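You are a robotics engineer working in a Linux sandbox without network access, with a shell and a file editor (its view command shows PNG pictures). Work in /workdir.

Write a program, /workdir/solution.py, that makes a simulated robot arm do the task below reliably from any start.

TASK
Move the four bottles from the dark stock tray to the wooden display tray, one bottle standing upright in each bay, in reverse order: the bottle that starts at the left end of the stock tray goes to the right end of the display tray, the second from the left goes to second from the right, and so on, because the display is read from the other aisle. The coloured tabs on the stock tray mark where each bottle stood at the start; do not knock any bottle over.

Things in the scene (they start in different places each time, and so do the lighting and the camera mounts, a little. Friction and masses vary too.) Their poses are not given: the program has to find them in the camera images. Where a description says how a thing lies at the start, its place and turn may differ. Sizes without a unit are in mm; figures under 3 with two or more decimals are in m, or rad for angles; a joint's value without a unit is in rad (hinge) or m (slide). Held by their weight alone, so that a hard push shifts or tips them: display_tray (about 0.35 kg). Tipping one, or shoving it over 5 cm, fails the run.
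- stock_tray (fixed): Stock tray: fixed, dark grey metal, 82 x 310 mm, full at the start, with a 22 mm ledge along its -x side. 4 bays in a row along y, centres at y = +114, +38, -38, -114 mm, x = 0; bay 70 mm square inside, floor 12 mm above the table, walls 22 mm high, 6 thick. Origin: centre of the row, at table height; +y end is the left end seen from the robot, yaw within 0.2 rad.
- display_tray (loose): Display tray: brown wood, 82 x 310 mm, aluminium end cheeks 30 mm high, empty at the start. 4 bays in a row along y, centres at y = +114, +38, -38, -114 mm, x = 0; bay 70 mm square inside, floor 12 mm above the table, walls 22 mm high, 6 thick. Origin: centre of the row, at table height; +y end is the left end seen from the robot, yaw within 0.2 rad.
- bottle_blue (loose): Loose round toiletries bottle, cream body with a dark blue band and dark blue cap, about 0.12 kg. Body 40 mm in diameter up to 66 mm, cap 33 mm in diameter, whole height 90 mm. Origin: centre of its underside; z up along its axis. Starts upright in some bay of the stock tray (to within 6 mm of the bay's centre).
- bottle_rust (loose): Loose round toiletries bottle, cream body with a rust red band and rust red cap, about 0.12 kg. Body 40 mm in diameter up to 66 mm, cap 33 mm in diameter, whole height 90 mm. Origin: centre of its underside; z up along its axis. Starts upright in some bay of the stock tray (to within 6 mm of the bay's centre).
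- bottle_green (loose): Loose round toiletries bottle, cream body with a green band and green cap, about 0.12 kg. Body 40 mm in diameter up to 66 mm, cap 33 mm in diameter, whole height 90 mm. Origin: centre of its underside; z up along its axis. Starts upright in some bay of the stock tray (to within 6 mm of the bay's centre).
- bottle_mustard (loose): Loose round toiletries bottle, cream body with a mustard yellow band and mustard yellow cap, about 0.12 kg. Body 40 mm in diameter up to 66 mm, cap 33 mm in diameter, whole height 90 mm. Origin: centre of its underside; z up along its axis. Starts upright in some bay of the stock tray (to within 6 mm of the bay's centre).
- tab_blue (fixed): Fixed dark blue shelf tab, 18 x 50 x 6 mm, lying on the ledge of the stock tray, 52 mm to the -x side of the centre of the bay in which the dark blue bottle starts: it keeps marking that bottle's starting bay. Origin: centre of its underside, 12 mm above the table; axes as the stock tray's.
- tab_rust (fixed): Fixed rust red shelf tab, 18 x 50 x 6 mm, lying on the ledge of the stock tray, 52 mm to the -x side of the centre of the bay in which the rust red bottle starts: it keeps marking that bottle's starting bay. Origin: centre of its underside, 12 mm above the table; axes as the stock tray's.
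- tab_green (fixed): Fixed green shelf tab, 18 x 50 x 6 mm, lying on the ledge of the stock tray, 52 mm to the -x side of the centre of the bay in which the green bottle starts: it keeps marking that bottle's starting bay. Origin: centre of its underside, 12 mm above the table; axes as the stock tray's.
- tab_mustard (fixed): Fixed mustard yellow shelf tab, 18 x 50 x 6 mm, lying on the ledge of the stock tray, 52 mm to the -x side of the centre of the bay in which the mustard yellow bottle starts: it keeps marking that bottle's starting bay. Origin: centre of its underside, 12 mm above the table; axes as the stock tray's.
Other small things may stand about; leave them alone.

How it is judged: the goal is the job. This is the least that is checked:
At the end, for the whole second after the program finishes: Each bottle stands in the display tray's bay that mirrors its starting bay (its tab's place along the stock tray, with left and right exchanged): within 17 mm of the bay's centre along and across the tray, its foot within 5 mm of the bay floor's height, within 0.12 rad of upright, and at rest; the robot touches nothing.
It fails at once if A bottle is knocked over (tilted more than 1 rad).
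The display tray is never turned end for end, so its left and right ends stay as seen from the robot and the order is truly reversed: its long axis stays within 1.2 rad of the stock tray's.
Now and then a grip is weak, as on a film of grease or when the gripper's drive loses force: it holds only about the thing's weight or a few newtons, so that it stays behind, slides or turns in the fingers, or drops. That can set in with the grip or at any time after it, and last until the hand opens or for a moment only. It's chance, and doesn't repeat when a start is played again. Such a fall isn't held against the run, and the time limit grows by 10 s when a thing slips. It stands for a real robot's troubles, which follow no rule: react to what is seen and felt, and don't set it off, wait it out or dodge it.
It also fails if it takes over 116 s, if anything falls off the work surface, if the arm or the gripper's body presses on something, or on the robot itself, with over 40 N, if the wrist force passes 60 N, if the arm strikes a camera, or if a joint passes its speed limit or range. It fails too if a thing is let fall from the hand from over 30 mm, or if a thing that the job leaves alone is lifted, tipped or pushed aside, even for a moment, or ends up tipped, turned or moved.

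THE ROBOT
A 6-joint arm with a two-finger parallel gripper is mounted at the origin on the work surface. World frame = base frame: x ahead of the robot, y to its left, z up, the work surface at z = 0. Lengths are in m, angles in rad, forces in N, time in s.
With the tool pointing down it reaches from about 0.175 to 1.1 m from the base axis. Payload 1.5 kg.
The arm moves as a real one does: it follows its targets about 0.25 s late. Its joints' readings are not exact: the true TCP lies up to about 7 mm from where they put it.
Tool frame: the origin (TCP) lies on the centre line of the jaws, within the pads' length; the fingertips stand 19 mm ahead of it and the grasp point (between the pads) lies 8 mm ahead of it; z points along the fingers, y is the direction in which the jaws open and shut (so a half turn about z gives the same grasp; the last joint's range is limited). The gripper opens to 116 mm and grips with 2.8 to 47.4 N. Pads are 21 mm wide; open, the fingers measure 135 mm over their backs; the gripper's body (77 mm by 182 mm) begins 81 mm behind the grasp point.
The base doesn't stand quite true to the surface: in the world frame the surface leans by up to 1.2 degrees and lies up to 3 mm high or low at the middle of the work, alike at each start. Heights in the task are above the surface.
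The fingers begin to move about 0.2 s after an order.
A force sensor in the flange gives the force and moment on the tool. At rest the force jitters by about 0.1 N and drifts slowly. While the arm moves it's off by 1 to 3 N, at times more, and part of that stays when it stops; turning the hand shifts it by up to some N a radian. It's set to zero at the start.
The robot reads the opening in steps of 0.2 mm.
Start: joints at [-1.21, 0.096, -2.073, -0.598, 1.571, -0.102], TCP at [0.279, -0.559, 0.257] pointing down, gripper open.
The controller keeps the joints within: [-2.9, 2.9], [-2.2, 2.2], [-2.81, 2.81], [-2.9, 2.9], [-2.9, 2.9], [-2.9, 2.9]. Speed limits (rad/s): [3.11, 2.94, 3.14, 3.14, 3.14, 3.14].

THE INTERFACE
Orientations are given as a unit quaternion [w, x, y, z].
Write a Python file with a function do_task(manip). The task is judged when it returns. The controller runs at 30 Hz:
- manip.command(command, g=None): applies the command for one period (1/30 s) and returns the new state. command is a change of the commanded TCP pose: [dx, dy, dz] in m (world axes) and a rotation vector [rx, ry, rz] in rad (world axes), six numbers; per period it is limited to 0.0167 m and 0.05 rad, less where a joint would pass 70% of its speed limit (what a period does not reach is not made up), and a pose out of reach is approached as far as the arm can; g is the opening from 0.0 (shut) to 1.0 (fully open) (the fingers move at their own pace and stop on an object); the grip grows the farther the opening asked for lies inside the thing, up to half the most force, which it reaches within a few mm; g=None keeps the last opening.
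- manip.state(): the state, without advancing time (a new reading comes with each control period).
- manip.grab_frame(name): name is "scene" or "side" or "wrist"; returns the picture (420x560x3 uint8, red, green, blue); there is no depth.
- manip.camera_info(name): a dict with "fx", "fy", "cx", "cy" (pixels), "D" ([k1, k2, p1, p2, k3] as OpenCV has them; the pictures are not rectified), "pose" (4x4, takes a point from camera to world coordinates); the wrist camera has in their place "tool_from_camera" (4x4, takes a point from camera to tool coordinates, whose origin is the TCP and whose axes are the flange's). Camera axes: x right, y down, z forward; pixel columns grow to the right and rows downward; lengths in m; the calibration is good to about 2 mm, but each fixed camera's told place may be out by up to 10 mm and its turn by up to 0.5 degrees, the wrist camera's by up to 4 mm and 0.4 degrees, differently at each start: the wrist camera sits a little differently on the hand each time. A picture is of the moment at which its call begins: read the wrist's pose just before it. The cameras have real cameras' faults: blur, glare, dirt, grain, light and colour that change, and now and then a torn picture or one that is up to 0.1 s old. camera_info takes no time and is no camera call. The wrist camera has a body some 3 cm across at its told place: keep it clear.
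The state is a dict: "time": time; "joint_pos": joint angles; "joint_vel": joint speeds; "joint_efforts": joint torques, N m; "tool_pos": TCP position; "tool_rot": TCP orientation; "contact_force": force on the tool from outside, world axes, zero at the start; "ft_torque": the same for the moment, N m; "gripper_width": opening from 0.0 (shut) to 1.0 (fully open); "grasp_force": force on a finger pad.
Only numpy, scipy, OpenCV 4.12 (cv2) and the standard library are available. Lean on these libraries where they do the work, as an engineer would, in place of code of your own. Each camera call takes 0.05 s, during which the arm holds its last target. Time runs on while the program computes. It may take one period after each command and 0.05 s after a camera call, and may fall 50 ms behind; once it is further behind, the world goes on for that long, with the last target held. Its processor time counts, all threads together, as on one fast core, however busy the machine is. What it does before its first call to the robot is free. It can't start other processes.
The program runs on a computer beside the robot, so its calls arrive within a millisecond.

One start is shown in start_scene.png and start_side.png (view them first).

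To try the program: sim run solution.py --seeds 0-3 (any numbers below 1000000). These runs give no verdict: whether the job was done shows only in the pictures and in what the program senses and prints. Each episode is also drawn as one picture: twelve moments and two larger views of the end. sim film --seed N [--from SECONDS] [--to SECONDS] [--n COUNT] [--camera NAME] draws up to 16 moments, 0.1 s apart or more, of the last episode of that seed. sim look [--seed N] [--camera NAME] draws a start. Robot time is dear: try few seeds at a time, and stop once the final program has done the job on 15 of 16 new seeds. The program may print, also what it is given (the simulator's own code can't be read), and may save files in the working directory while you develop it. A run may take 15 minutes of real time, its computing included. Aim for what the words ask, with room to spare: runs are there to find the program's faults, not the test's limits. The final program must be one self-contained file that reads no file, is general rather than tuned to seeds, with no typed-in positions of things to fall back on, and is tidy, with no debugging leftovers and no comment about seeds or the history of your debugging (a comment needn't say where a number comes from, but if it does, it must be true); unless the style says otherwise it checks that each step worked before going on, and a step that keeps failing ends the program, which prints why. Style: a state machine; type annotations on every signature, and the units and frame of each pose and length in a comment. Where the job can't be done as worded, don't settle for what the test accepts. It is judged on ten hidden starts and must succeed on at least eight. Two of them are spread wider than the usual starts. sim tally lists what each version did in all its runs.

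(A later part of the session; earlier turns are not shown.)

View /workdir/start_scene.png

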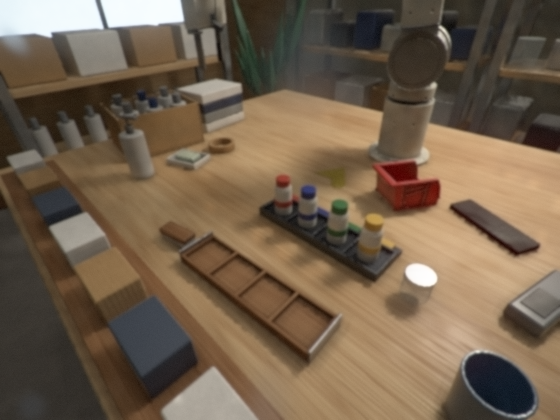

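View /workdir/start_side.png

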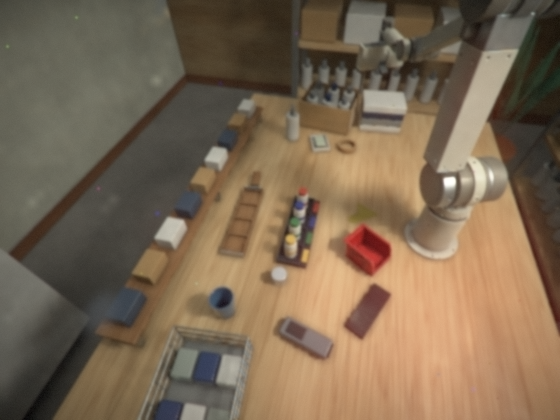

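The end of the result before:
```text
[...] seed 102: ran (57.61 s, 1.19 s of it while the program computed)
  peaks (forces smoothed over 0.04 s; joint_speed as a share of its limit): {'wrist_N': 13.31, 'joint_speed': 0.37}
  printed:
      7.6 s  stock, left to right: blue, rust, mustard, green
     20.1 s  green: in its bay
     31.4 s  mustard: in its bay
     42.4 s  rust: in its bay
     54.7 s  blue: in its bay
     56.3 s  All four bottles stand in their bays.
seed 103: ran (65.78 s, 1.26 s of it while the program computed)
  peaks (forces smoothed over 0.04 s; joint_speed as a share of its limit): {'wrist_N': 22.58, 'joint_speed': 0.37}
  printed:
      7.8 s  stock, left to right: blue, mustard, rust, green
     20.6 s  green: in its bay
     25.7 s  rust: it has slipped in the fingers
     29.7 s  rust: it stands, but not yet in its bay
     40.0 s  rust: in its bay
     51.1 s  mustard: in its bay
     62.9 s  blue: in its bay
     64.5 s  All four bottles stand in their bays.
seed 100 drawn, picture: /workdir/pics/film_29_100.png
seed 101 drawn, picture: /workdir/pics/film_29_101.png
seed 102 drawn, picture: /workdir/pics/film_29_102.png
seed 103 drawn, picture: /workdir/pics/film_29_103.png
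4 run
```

```bash
cd /workdir; sim run solution.py --seeds 104-109 | grep -v "drawn\|printed"; cat > dev/ends.py <<'E'
import sys,glob,cv2,numpy as np,os
ims=[]
for s in sys.argv[1:]:
    f=max(glob.glob(f'/workdir/pics/film_*_{s}.png'),key=os.path.getmtime);im=cv2.imread(f)
    a=np.hstack([im[675:1025,80:520],cv2.resize(im[450:675,900:1200],(467,350),interpolation=cv2.INTER_CUBIC)]);cv2.putText(a,s,(5,340),0,1,(0,255,255),2);ims.append(a)
if len(ims)%2: ims.append(ims[0]*0)
cv2.imwrite('/workdir/pics/a.png',np.vstack([np.hstack(ims[i:i+2]) for i in range(0,len(ims),2)]))
E
python3 dev/ends.py $(seq 100 109)
```

View /workdir/pics/a.png

```text
seed 104: ran (64.6 s, 1.35 s of it while the program computed)
  peaks (forces smoothed over 0.04 s; joint_speed as a share of its limit): {'wrist_N': 17.61, 'joint_speed': 0.37}
      7.7 s  stock, left to right: rust, blue, green, mustard
     19.8 s  mustard: in its bay
     24.9 s  green: it has slipped in the fingers
     28.3 s  green: it stands, but not yet in its bay
     38.3 s  green: in its bay
     49.4 s  blue: in its bay
     61.7 s  rust: in its bay
     63.3 s  All four bottles stand in their bays.
seed 105: ran (61.53 s, 1.19 s of it while the program computed)
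  peaks (forces smoothed over 0.04 s; joint_speed as a share of its limit): {'wrist_N': 15.19, 'joint_speed': 0.37}
      8.4 s  stock, left to right: mustard, blue, green, rust
     19.7 s  rust: in its bay
     31.5 s  green: in its bay
     44.5 s  blue: in its bay
     58.6 s  mustard: in its bay
     60.2 s  All four bottles stand in their bays.
seed 106: ran (59.99 s, 1.26 s of it while the program computed)
  peaks (forces smoothed over 0.04 s; joint_speed as a share of its limit): {'wrist_N': 25.04, 'joint_speed': 0.37}
      8.2 s  stock, left to right: rust, blue, mustard, green
     20.5 s  green: in its bay
     32.1 s  mustard: in its bay
     44.2 s  blue: in its bay
     57.1 s  rust: in its bay
     58.7 s  All four bottles stand in their bays.
seed 107: ran (58.88 s, 1.09 s of it while the program computed)
  peaks (forces smoothed over 0.04 s; joint_speed as a share of its limit): {'wrist_N': 17.35, 'joint_speed': 0.37}
      7.8 s  stock, left to right: green, mustard, rust, blue
     19.7 s  blue: in its bay
     31.1 s  rust: in its bay
     43.1 s  mustard: in its bay
     56.0 s  green: in its bay
     57.6 s  All four bottles stand in their bays.
seed 108: ran (60.86 s, 1.14 s of it while the program computed)
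  peaks (forces smoothed over 0.04 s; joint_speed as a share of its limit): {'wrist_N': 14.46, 'joint_speed': 0.37}
      8.0 s  stock, left to right: blue, mustard, green, rust
     19.3 s  rust: in its bay
     30.7 s  green: in its bay
     43.3 s  mustard: in its bay
     57.9 s  blue: in its bay
     59.6 s  All four bottles stand in their bays.
seed 109: ran (59.81 s, 1.19 s of it while the program computed)
  peaks (forces smoothed over 0.04 s; joint_speed as a share of its limit): {'wrist_N': 28.47, 'joint_speed': 0.37}
      7.8 s  stock, left to right: green, rust, blue, mustard
     21.4 s  mustard: in its bay
     34.0 s  blue: in its bay
     45.5 s  rust: in its bay
     56.8 s  green: in its bay
     58.5 s  All four bottles stand in their bays.
6 run
```

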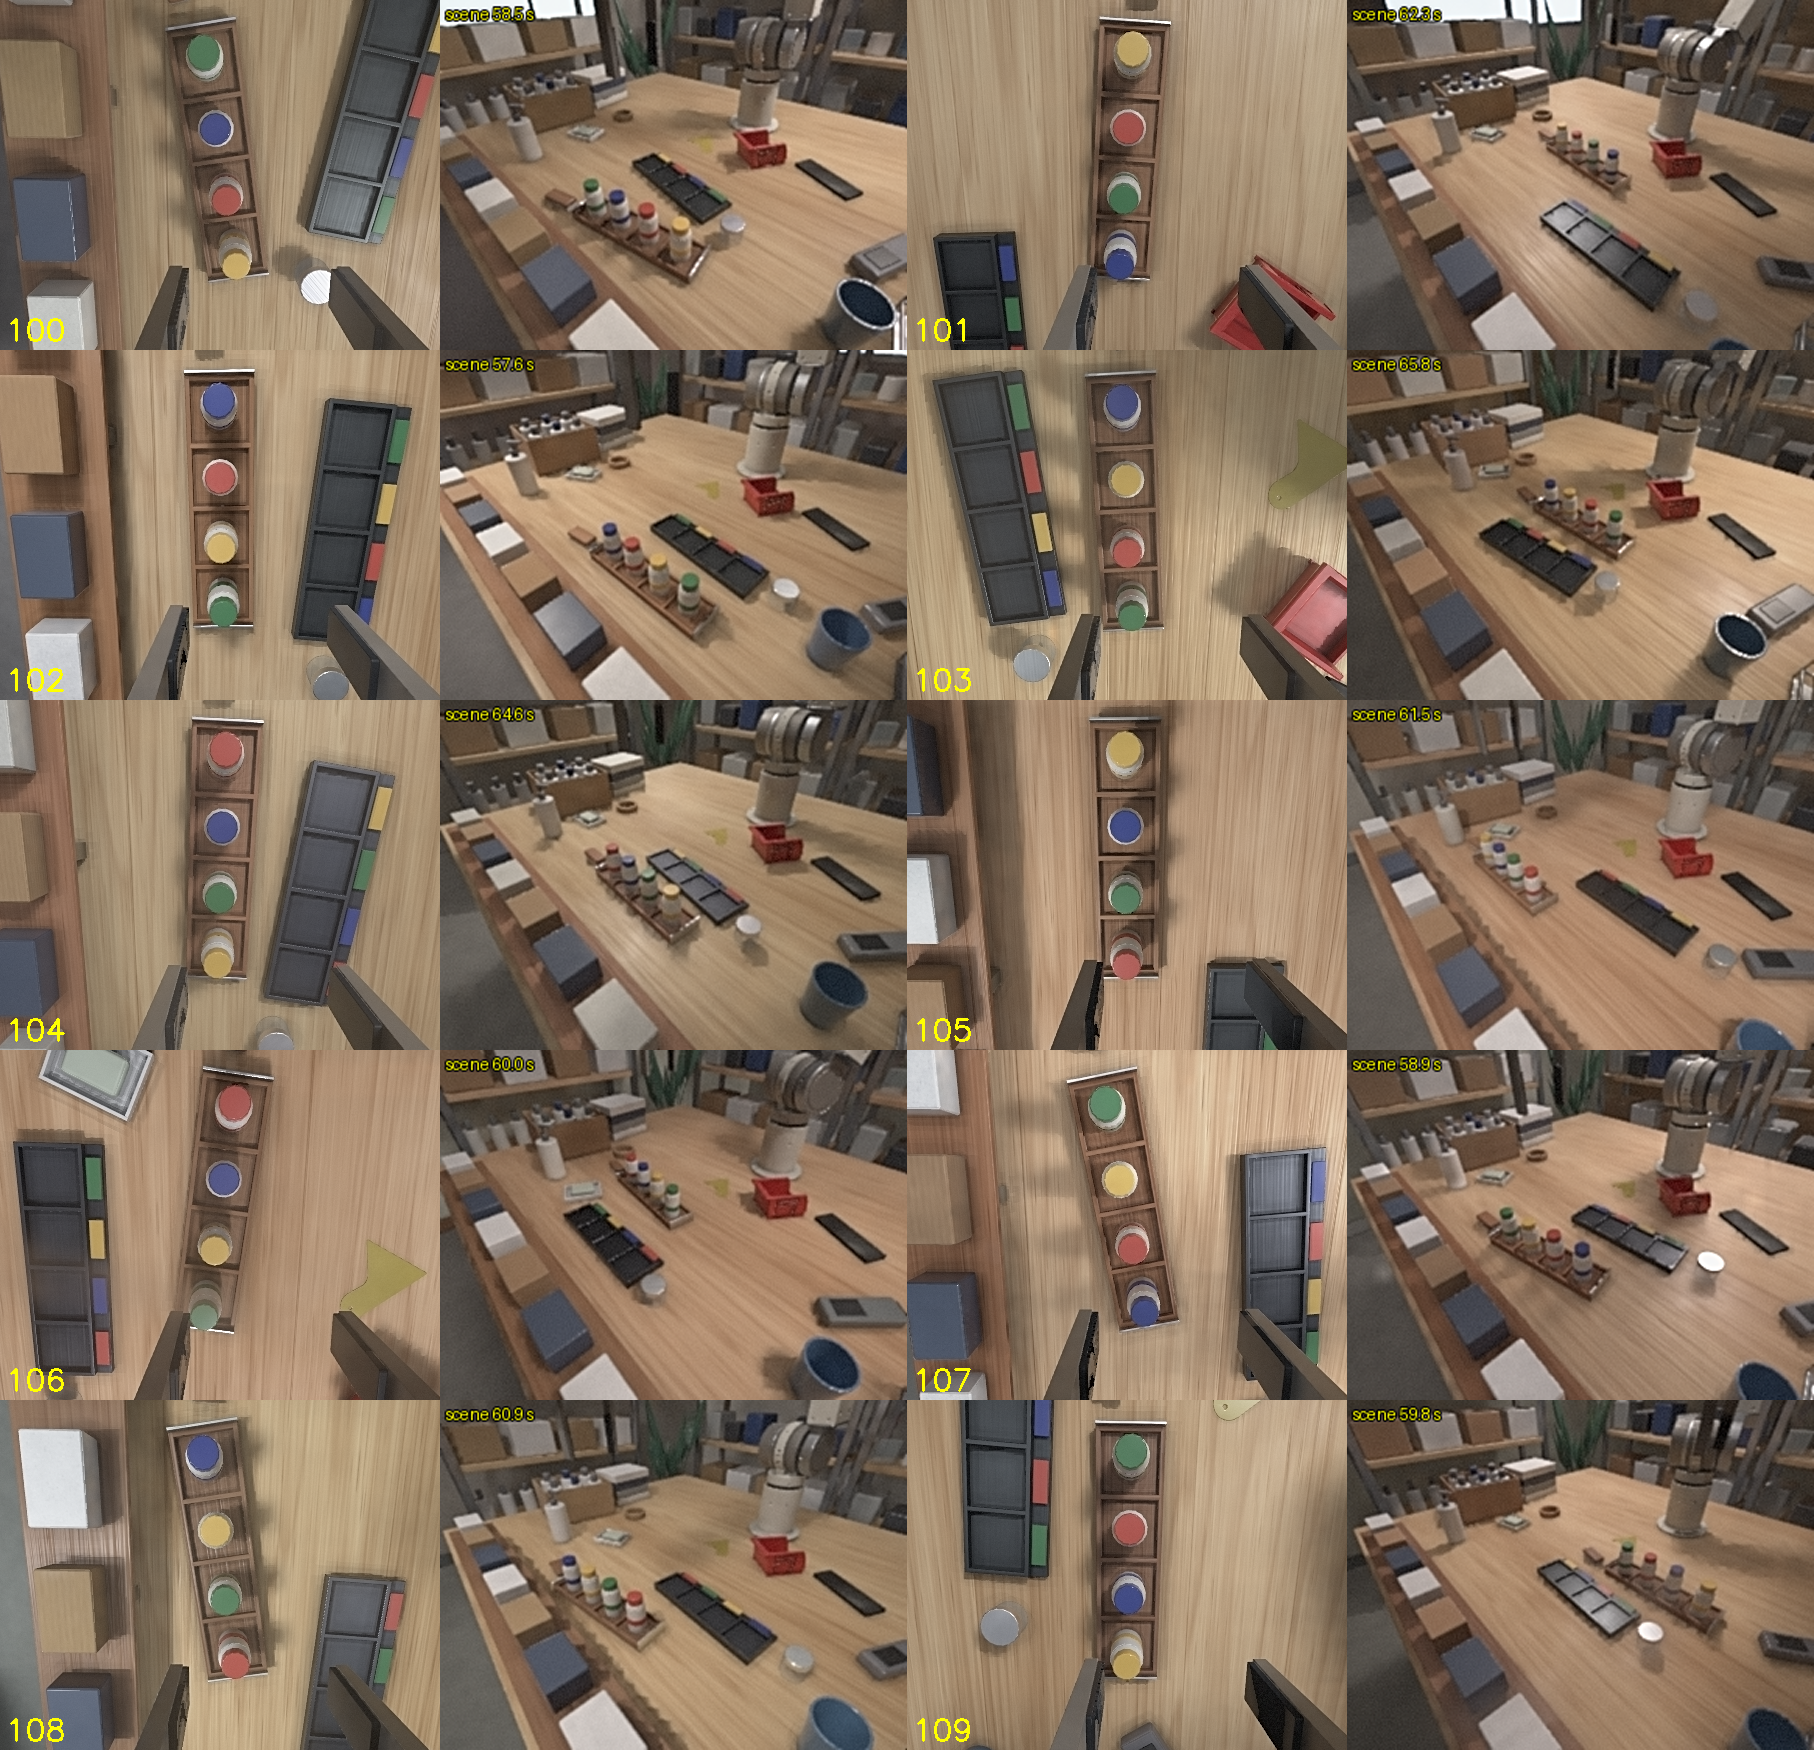

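```bash
cd /workdir; sim run solution.py --seeds 110-115 | grep -v "drawn\|printed"; python3 dev/ends.py $(seq 110 115); python3 - <<'E'
import glob,cv2,numpy as np,os
ims=[]
for s in range(100,116):
    im=cv2.imread(max(glob.glob(f'/workdir/pics/film_*_{s}.png'),key=os.path.getmtime));a,b=im[0:225,0:300],im[450:675,900:1200]
    d=np.clip(cv2.absdiff(a,b).max(2).astype(float)*4,0,255);o=(b*.45).astype(np.uint8);o[...,2]=np.maximum(o[...,2],d.astype(np.uint8));o=cv2.resize(o,None,fx=1.6,fy=1.6);cv2.putText(o,str(s),(5,350),0,.8,(0,255,255),2);ims.append(o)
cv2.imwrite('/workdir/pics/b.png',np.vstack([np.hstack(ims[i:i+4]) for i in range(0,16,4)]))
E
sim tally solution.py
```

View /workdir/pics/a.png

View /workdir/pics/b.png

```text
seed 110: ran (58.85 s, 1.1 s of it while the program computed)
  peaks (forces smoothed over 0.04 s; joint_speed as a share of its limit): {'wrist_N': 23.51, 'joint_speed': 0.37}
      7.8 s  stock, left to right: blue, rust, green, mustard
     20.4 s  mustard: in its bay
     31.9 s  green: in its bay
     43.5 s  rust: in its bay
     55.9 s  blue: in its bay
     57.5 s  All four bottles stand in their bays.
seed 111: ran (58.0 s, 1.17 s of it while the program computed)
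  peaks (forces smoothed over 0.04 s; joint_speed as a share of its limit): {'wrist_N': 14.95, 'joint_speed': 0.37}
      7.9 s  stock, left to right: green, rust, mustard, blue
     20.4 s  blue: in its bay
     31.7 s  mustard: in its bay
     43.0 s  rust: in its bay
     55.1 s  green: in its bay
     56.7 s  All four bottles stand in their bays.
seed 112: ran (57.96 s, 1.23 s of it while the program computed)
  peaks (forces smoothed over 0.04 s; joint_speed as a share of its limit): {'wrist_N': 15.74, 'joint_speed': 0.37}
      7.8 s  stock, left to right: green, mustard, blue, rust
     19.6 s  rust: in its bay
     30.5 s  blue: in its bay
     42.1 s  mustard: in its bay
     55.1 s  green: in its bay
     56.7 s  All four bottles stand in their bays.
seed 113: ran (71.44 s, 1.46 s of it while the program computed)
  peaks (forces smoothed over 0.04 s; joint_speed as a share of its limit): {'wrist_N': 16.7, 'joint_speed': 0.37}
      8.1 s  stock, left to right: rust, green, mustard, blue
     22.8 s  blue: in its bay
     28.7 s  mustard: it has slipped in the fingers
     32.0 s  mustard: it stands, but not yet in its bay
     44.6 s  mustard: in its bay
     57.4 s  green: in its bay
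     68.6 s  rust: in its bay
     70.1 s  All four bottles stand in their bays.
seed 114: ran (59.31 s, 1.06 s of it while the program computed)
  peaks (forces smoothed over 0.04 s; joint_speed as a share of its limit): {'wrist_N': 25.59, 'joint_speed': 0.37}
      8.2 s  stock, left to right: green, rust, mustard, blue
     20.0 s  blue: in its bay
     31.6 s  mustard: in its bay
     43.6 s  rust: in its bay
     56.4 s  green: in its bay
     58.0 s  All four bottles stand in their bays.
seed 115: ran (68.41 s, 1.27 s of it while the program computed)
  peaks (forces smoothed over 0.04 s; joint_speed as a share of its limit): {'wrist_N': 24.98, 'joint_speed': 0.37}
      8.0 s  stock, left to right: mustard, rust, blue, green
     21.6 s  green: in its bay
     34.5 s  blue: in its bay
     39.7 s  rust: it has slipped in the fingers
     42.9 s  rust: it stands, but not yet in its bay
     53.6 s  rust: in its bay
     65.5 s  mustard: in its bay
     67.1 s  All four bottles stand in their bays.
6 run
version 1, dev/ex1.py: 1 runs, on seeds 1; peak wrist force 0 N, highest fall 0 mm, largest shift of a thing to be left alone 0 mm
version 2, dev/ex2.py: 3 runs, on seeds 1-3; peak wrist force 1 N, highest fall 0 mm, largest shift of a thing to be left alone 0 mm
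version 3, dev/h.py: 5 runs, on seeds 1-2; peak wrist force 24 N, highest fall 0 mm, largest shift of a thing to be left alone 0 mm
version 4, dev/h.py: 3 runs, on seeds 2-4; peak wrist force 26 N, highest fall 4 mm, largest shift of a thing to be left alone 0 mm
version 5, dev/h.py: 4 runs, on seeds 5-8; peak wrist force 43 N, highest fall 0 mm, largest shift of a thing to be left alone 0 mm
version 6, dev/ex3.py: 1 runs, on seeds 5; peak wrist force 1 N, highest fall 0 mm, largest shift of a thing to be left alone 0 mm
version 7, dev/drop.py: 4 runs, on seeds 9-12; peak wrist force 47 N, highest fall 736 mm, largest shift of a thing to be left alone 0 mm
version 8, dev/drop.py: 4 runs, on seeds 9-10,13-14; peak wrist force 27 N, highest fall 69 mm, largest shift of a thing to be left alone 0 mm
version 9, solution.py as it stands: 16 runs, on seeds 100-115; peak wrist force 29 N, highest fall 0 mm, largest shift of a thing to be left alone 0 mm
```

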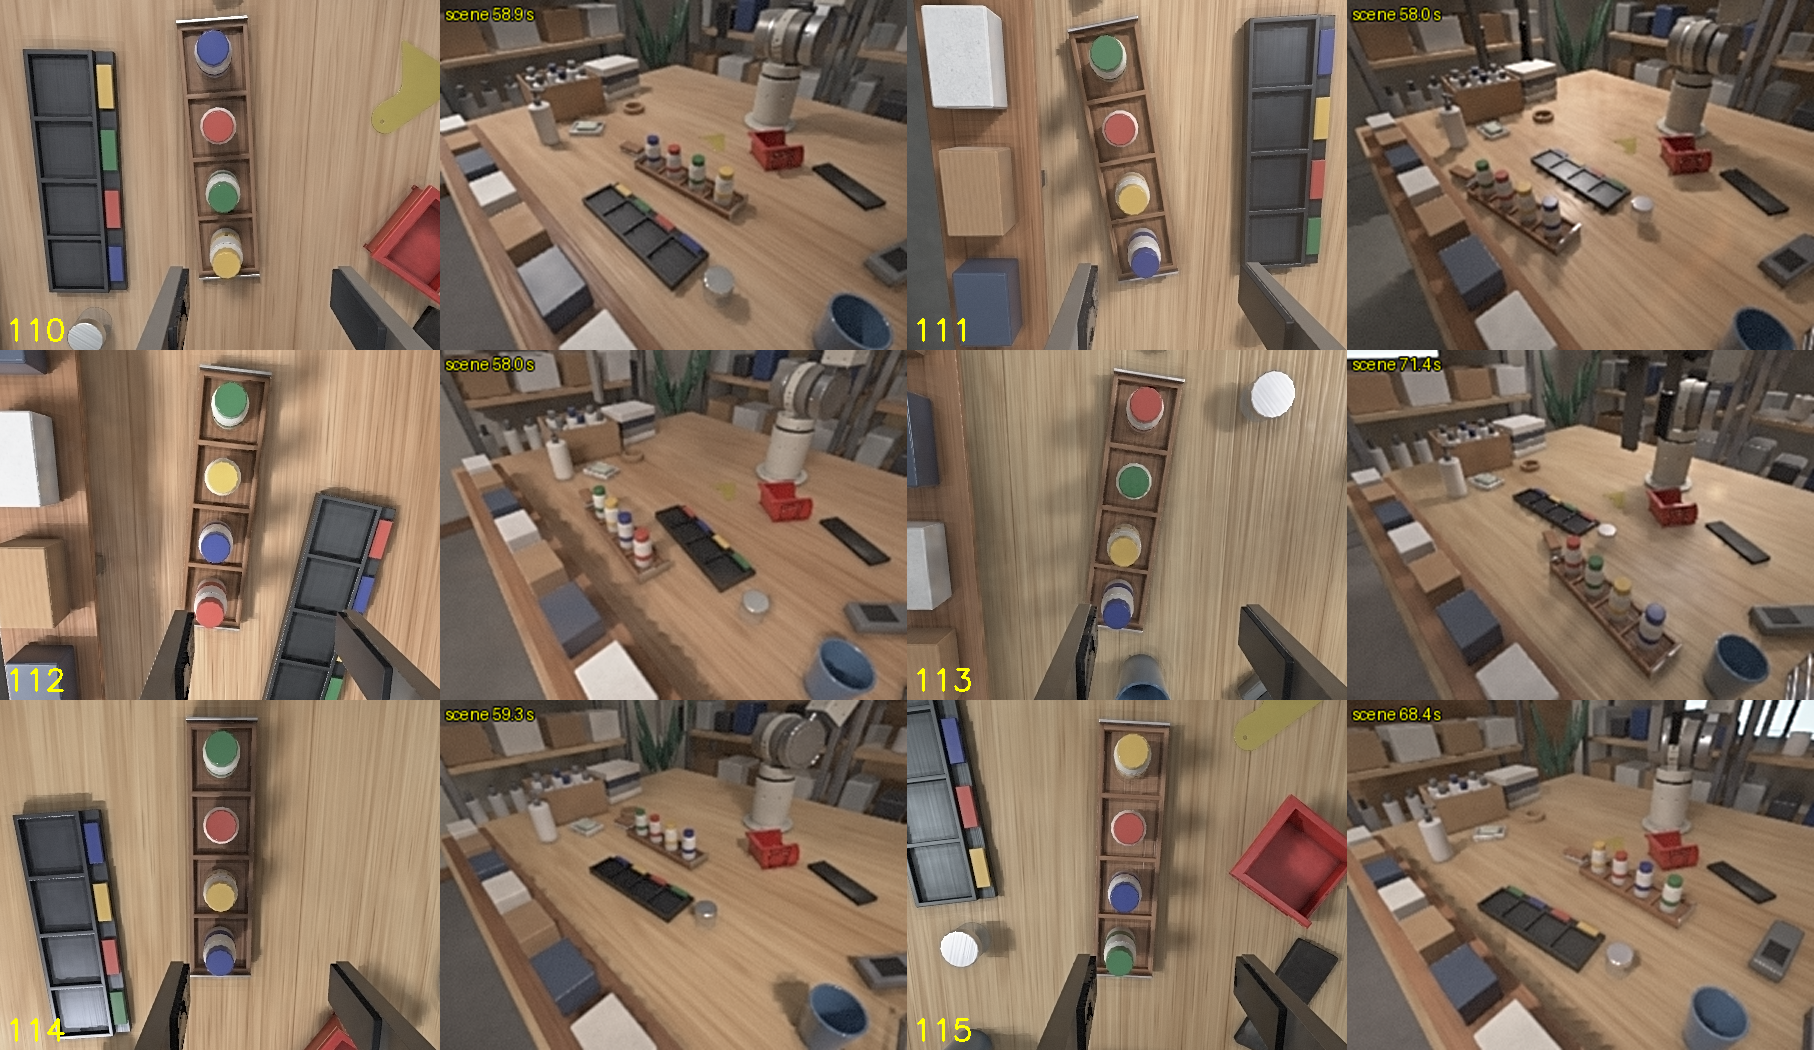

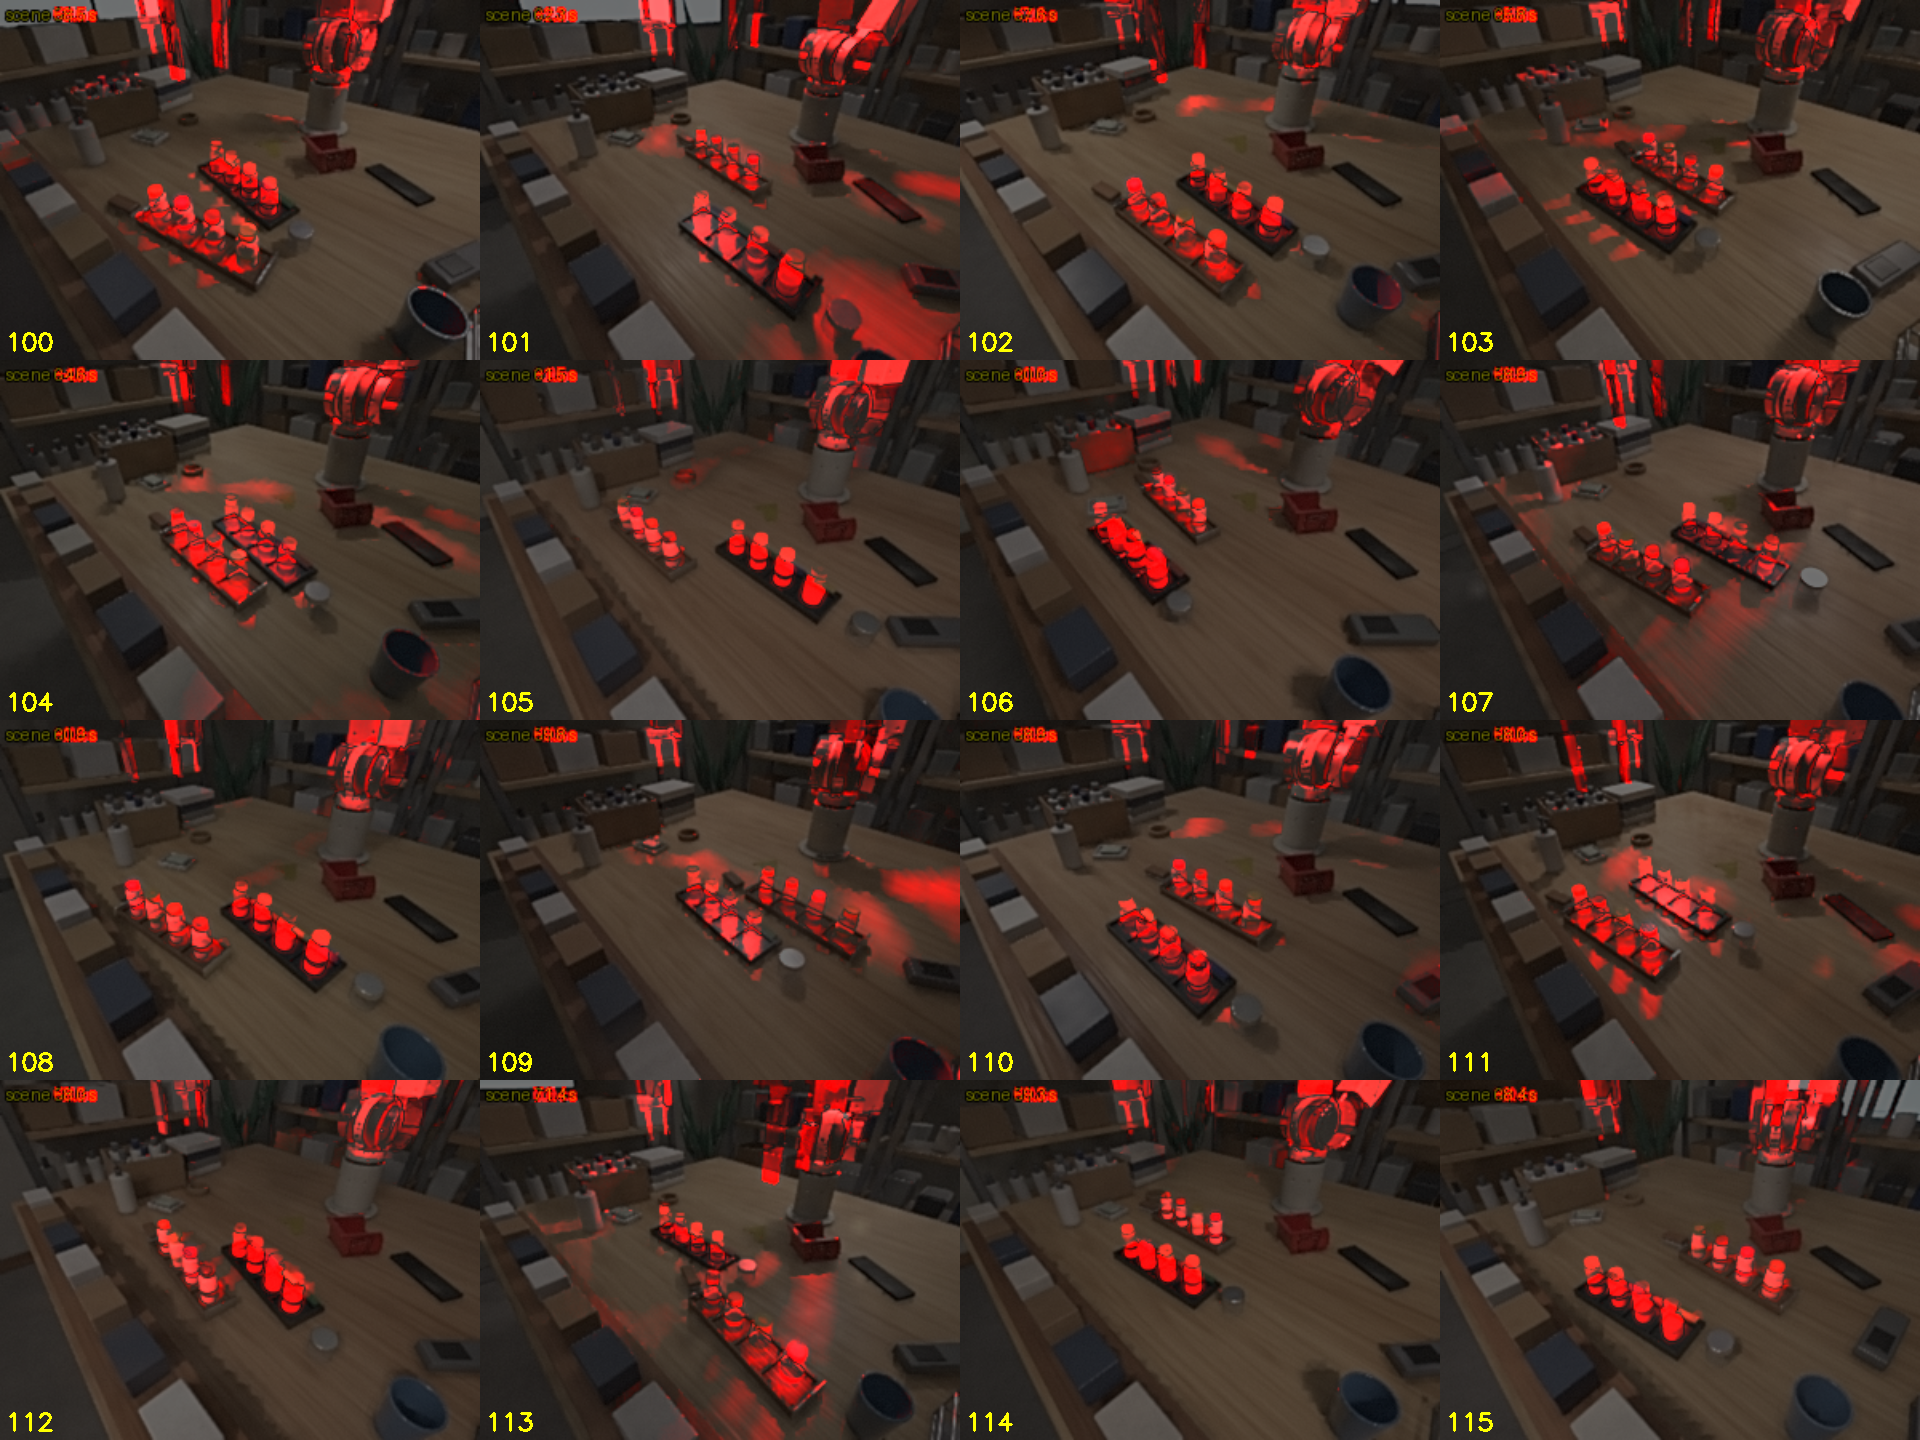

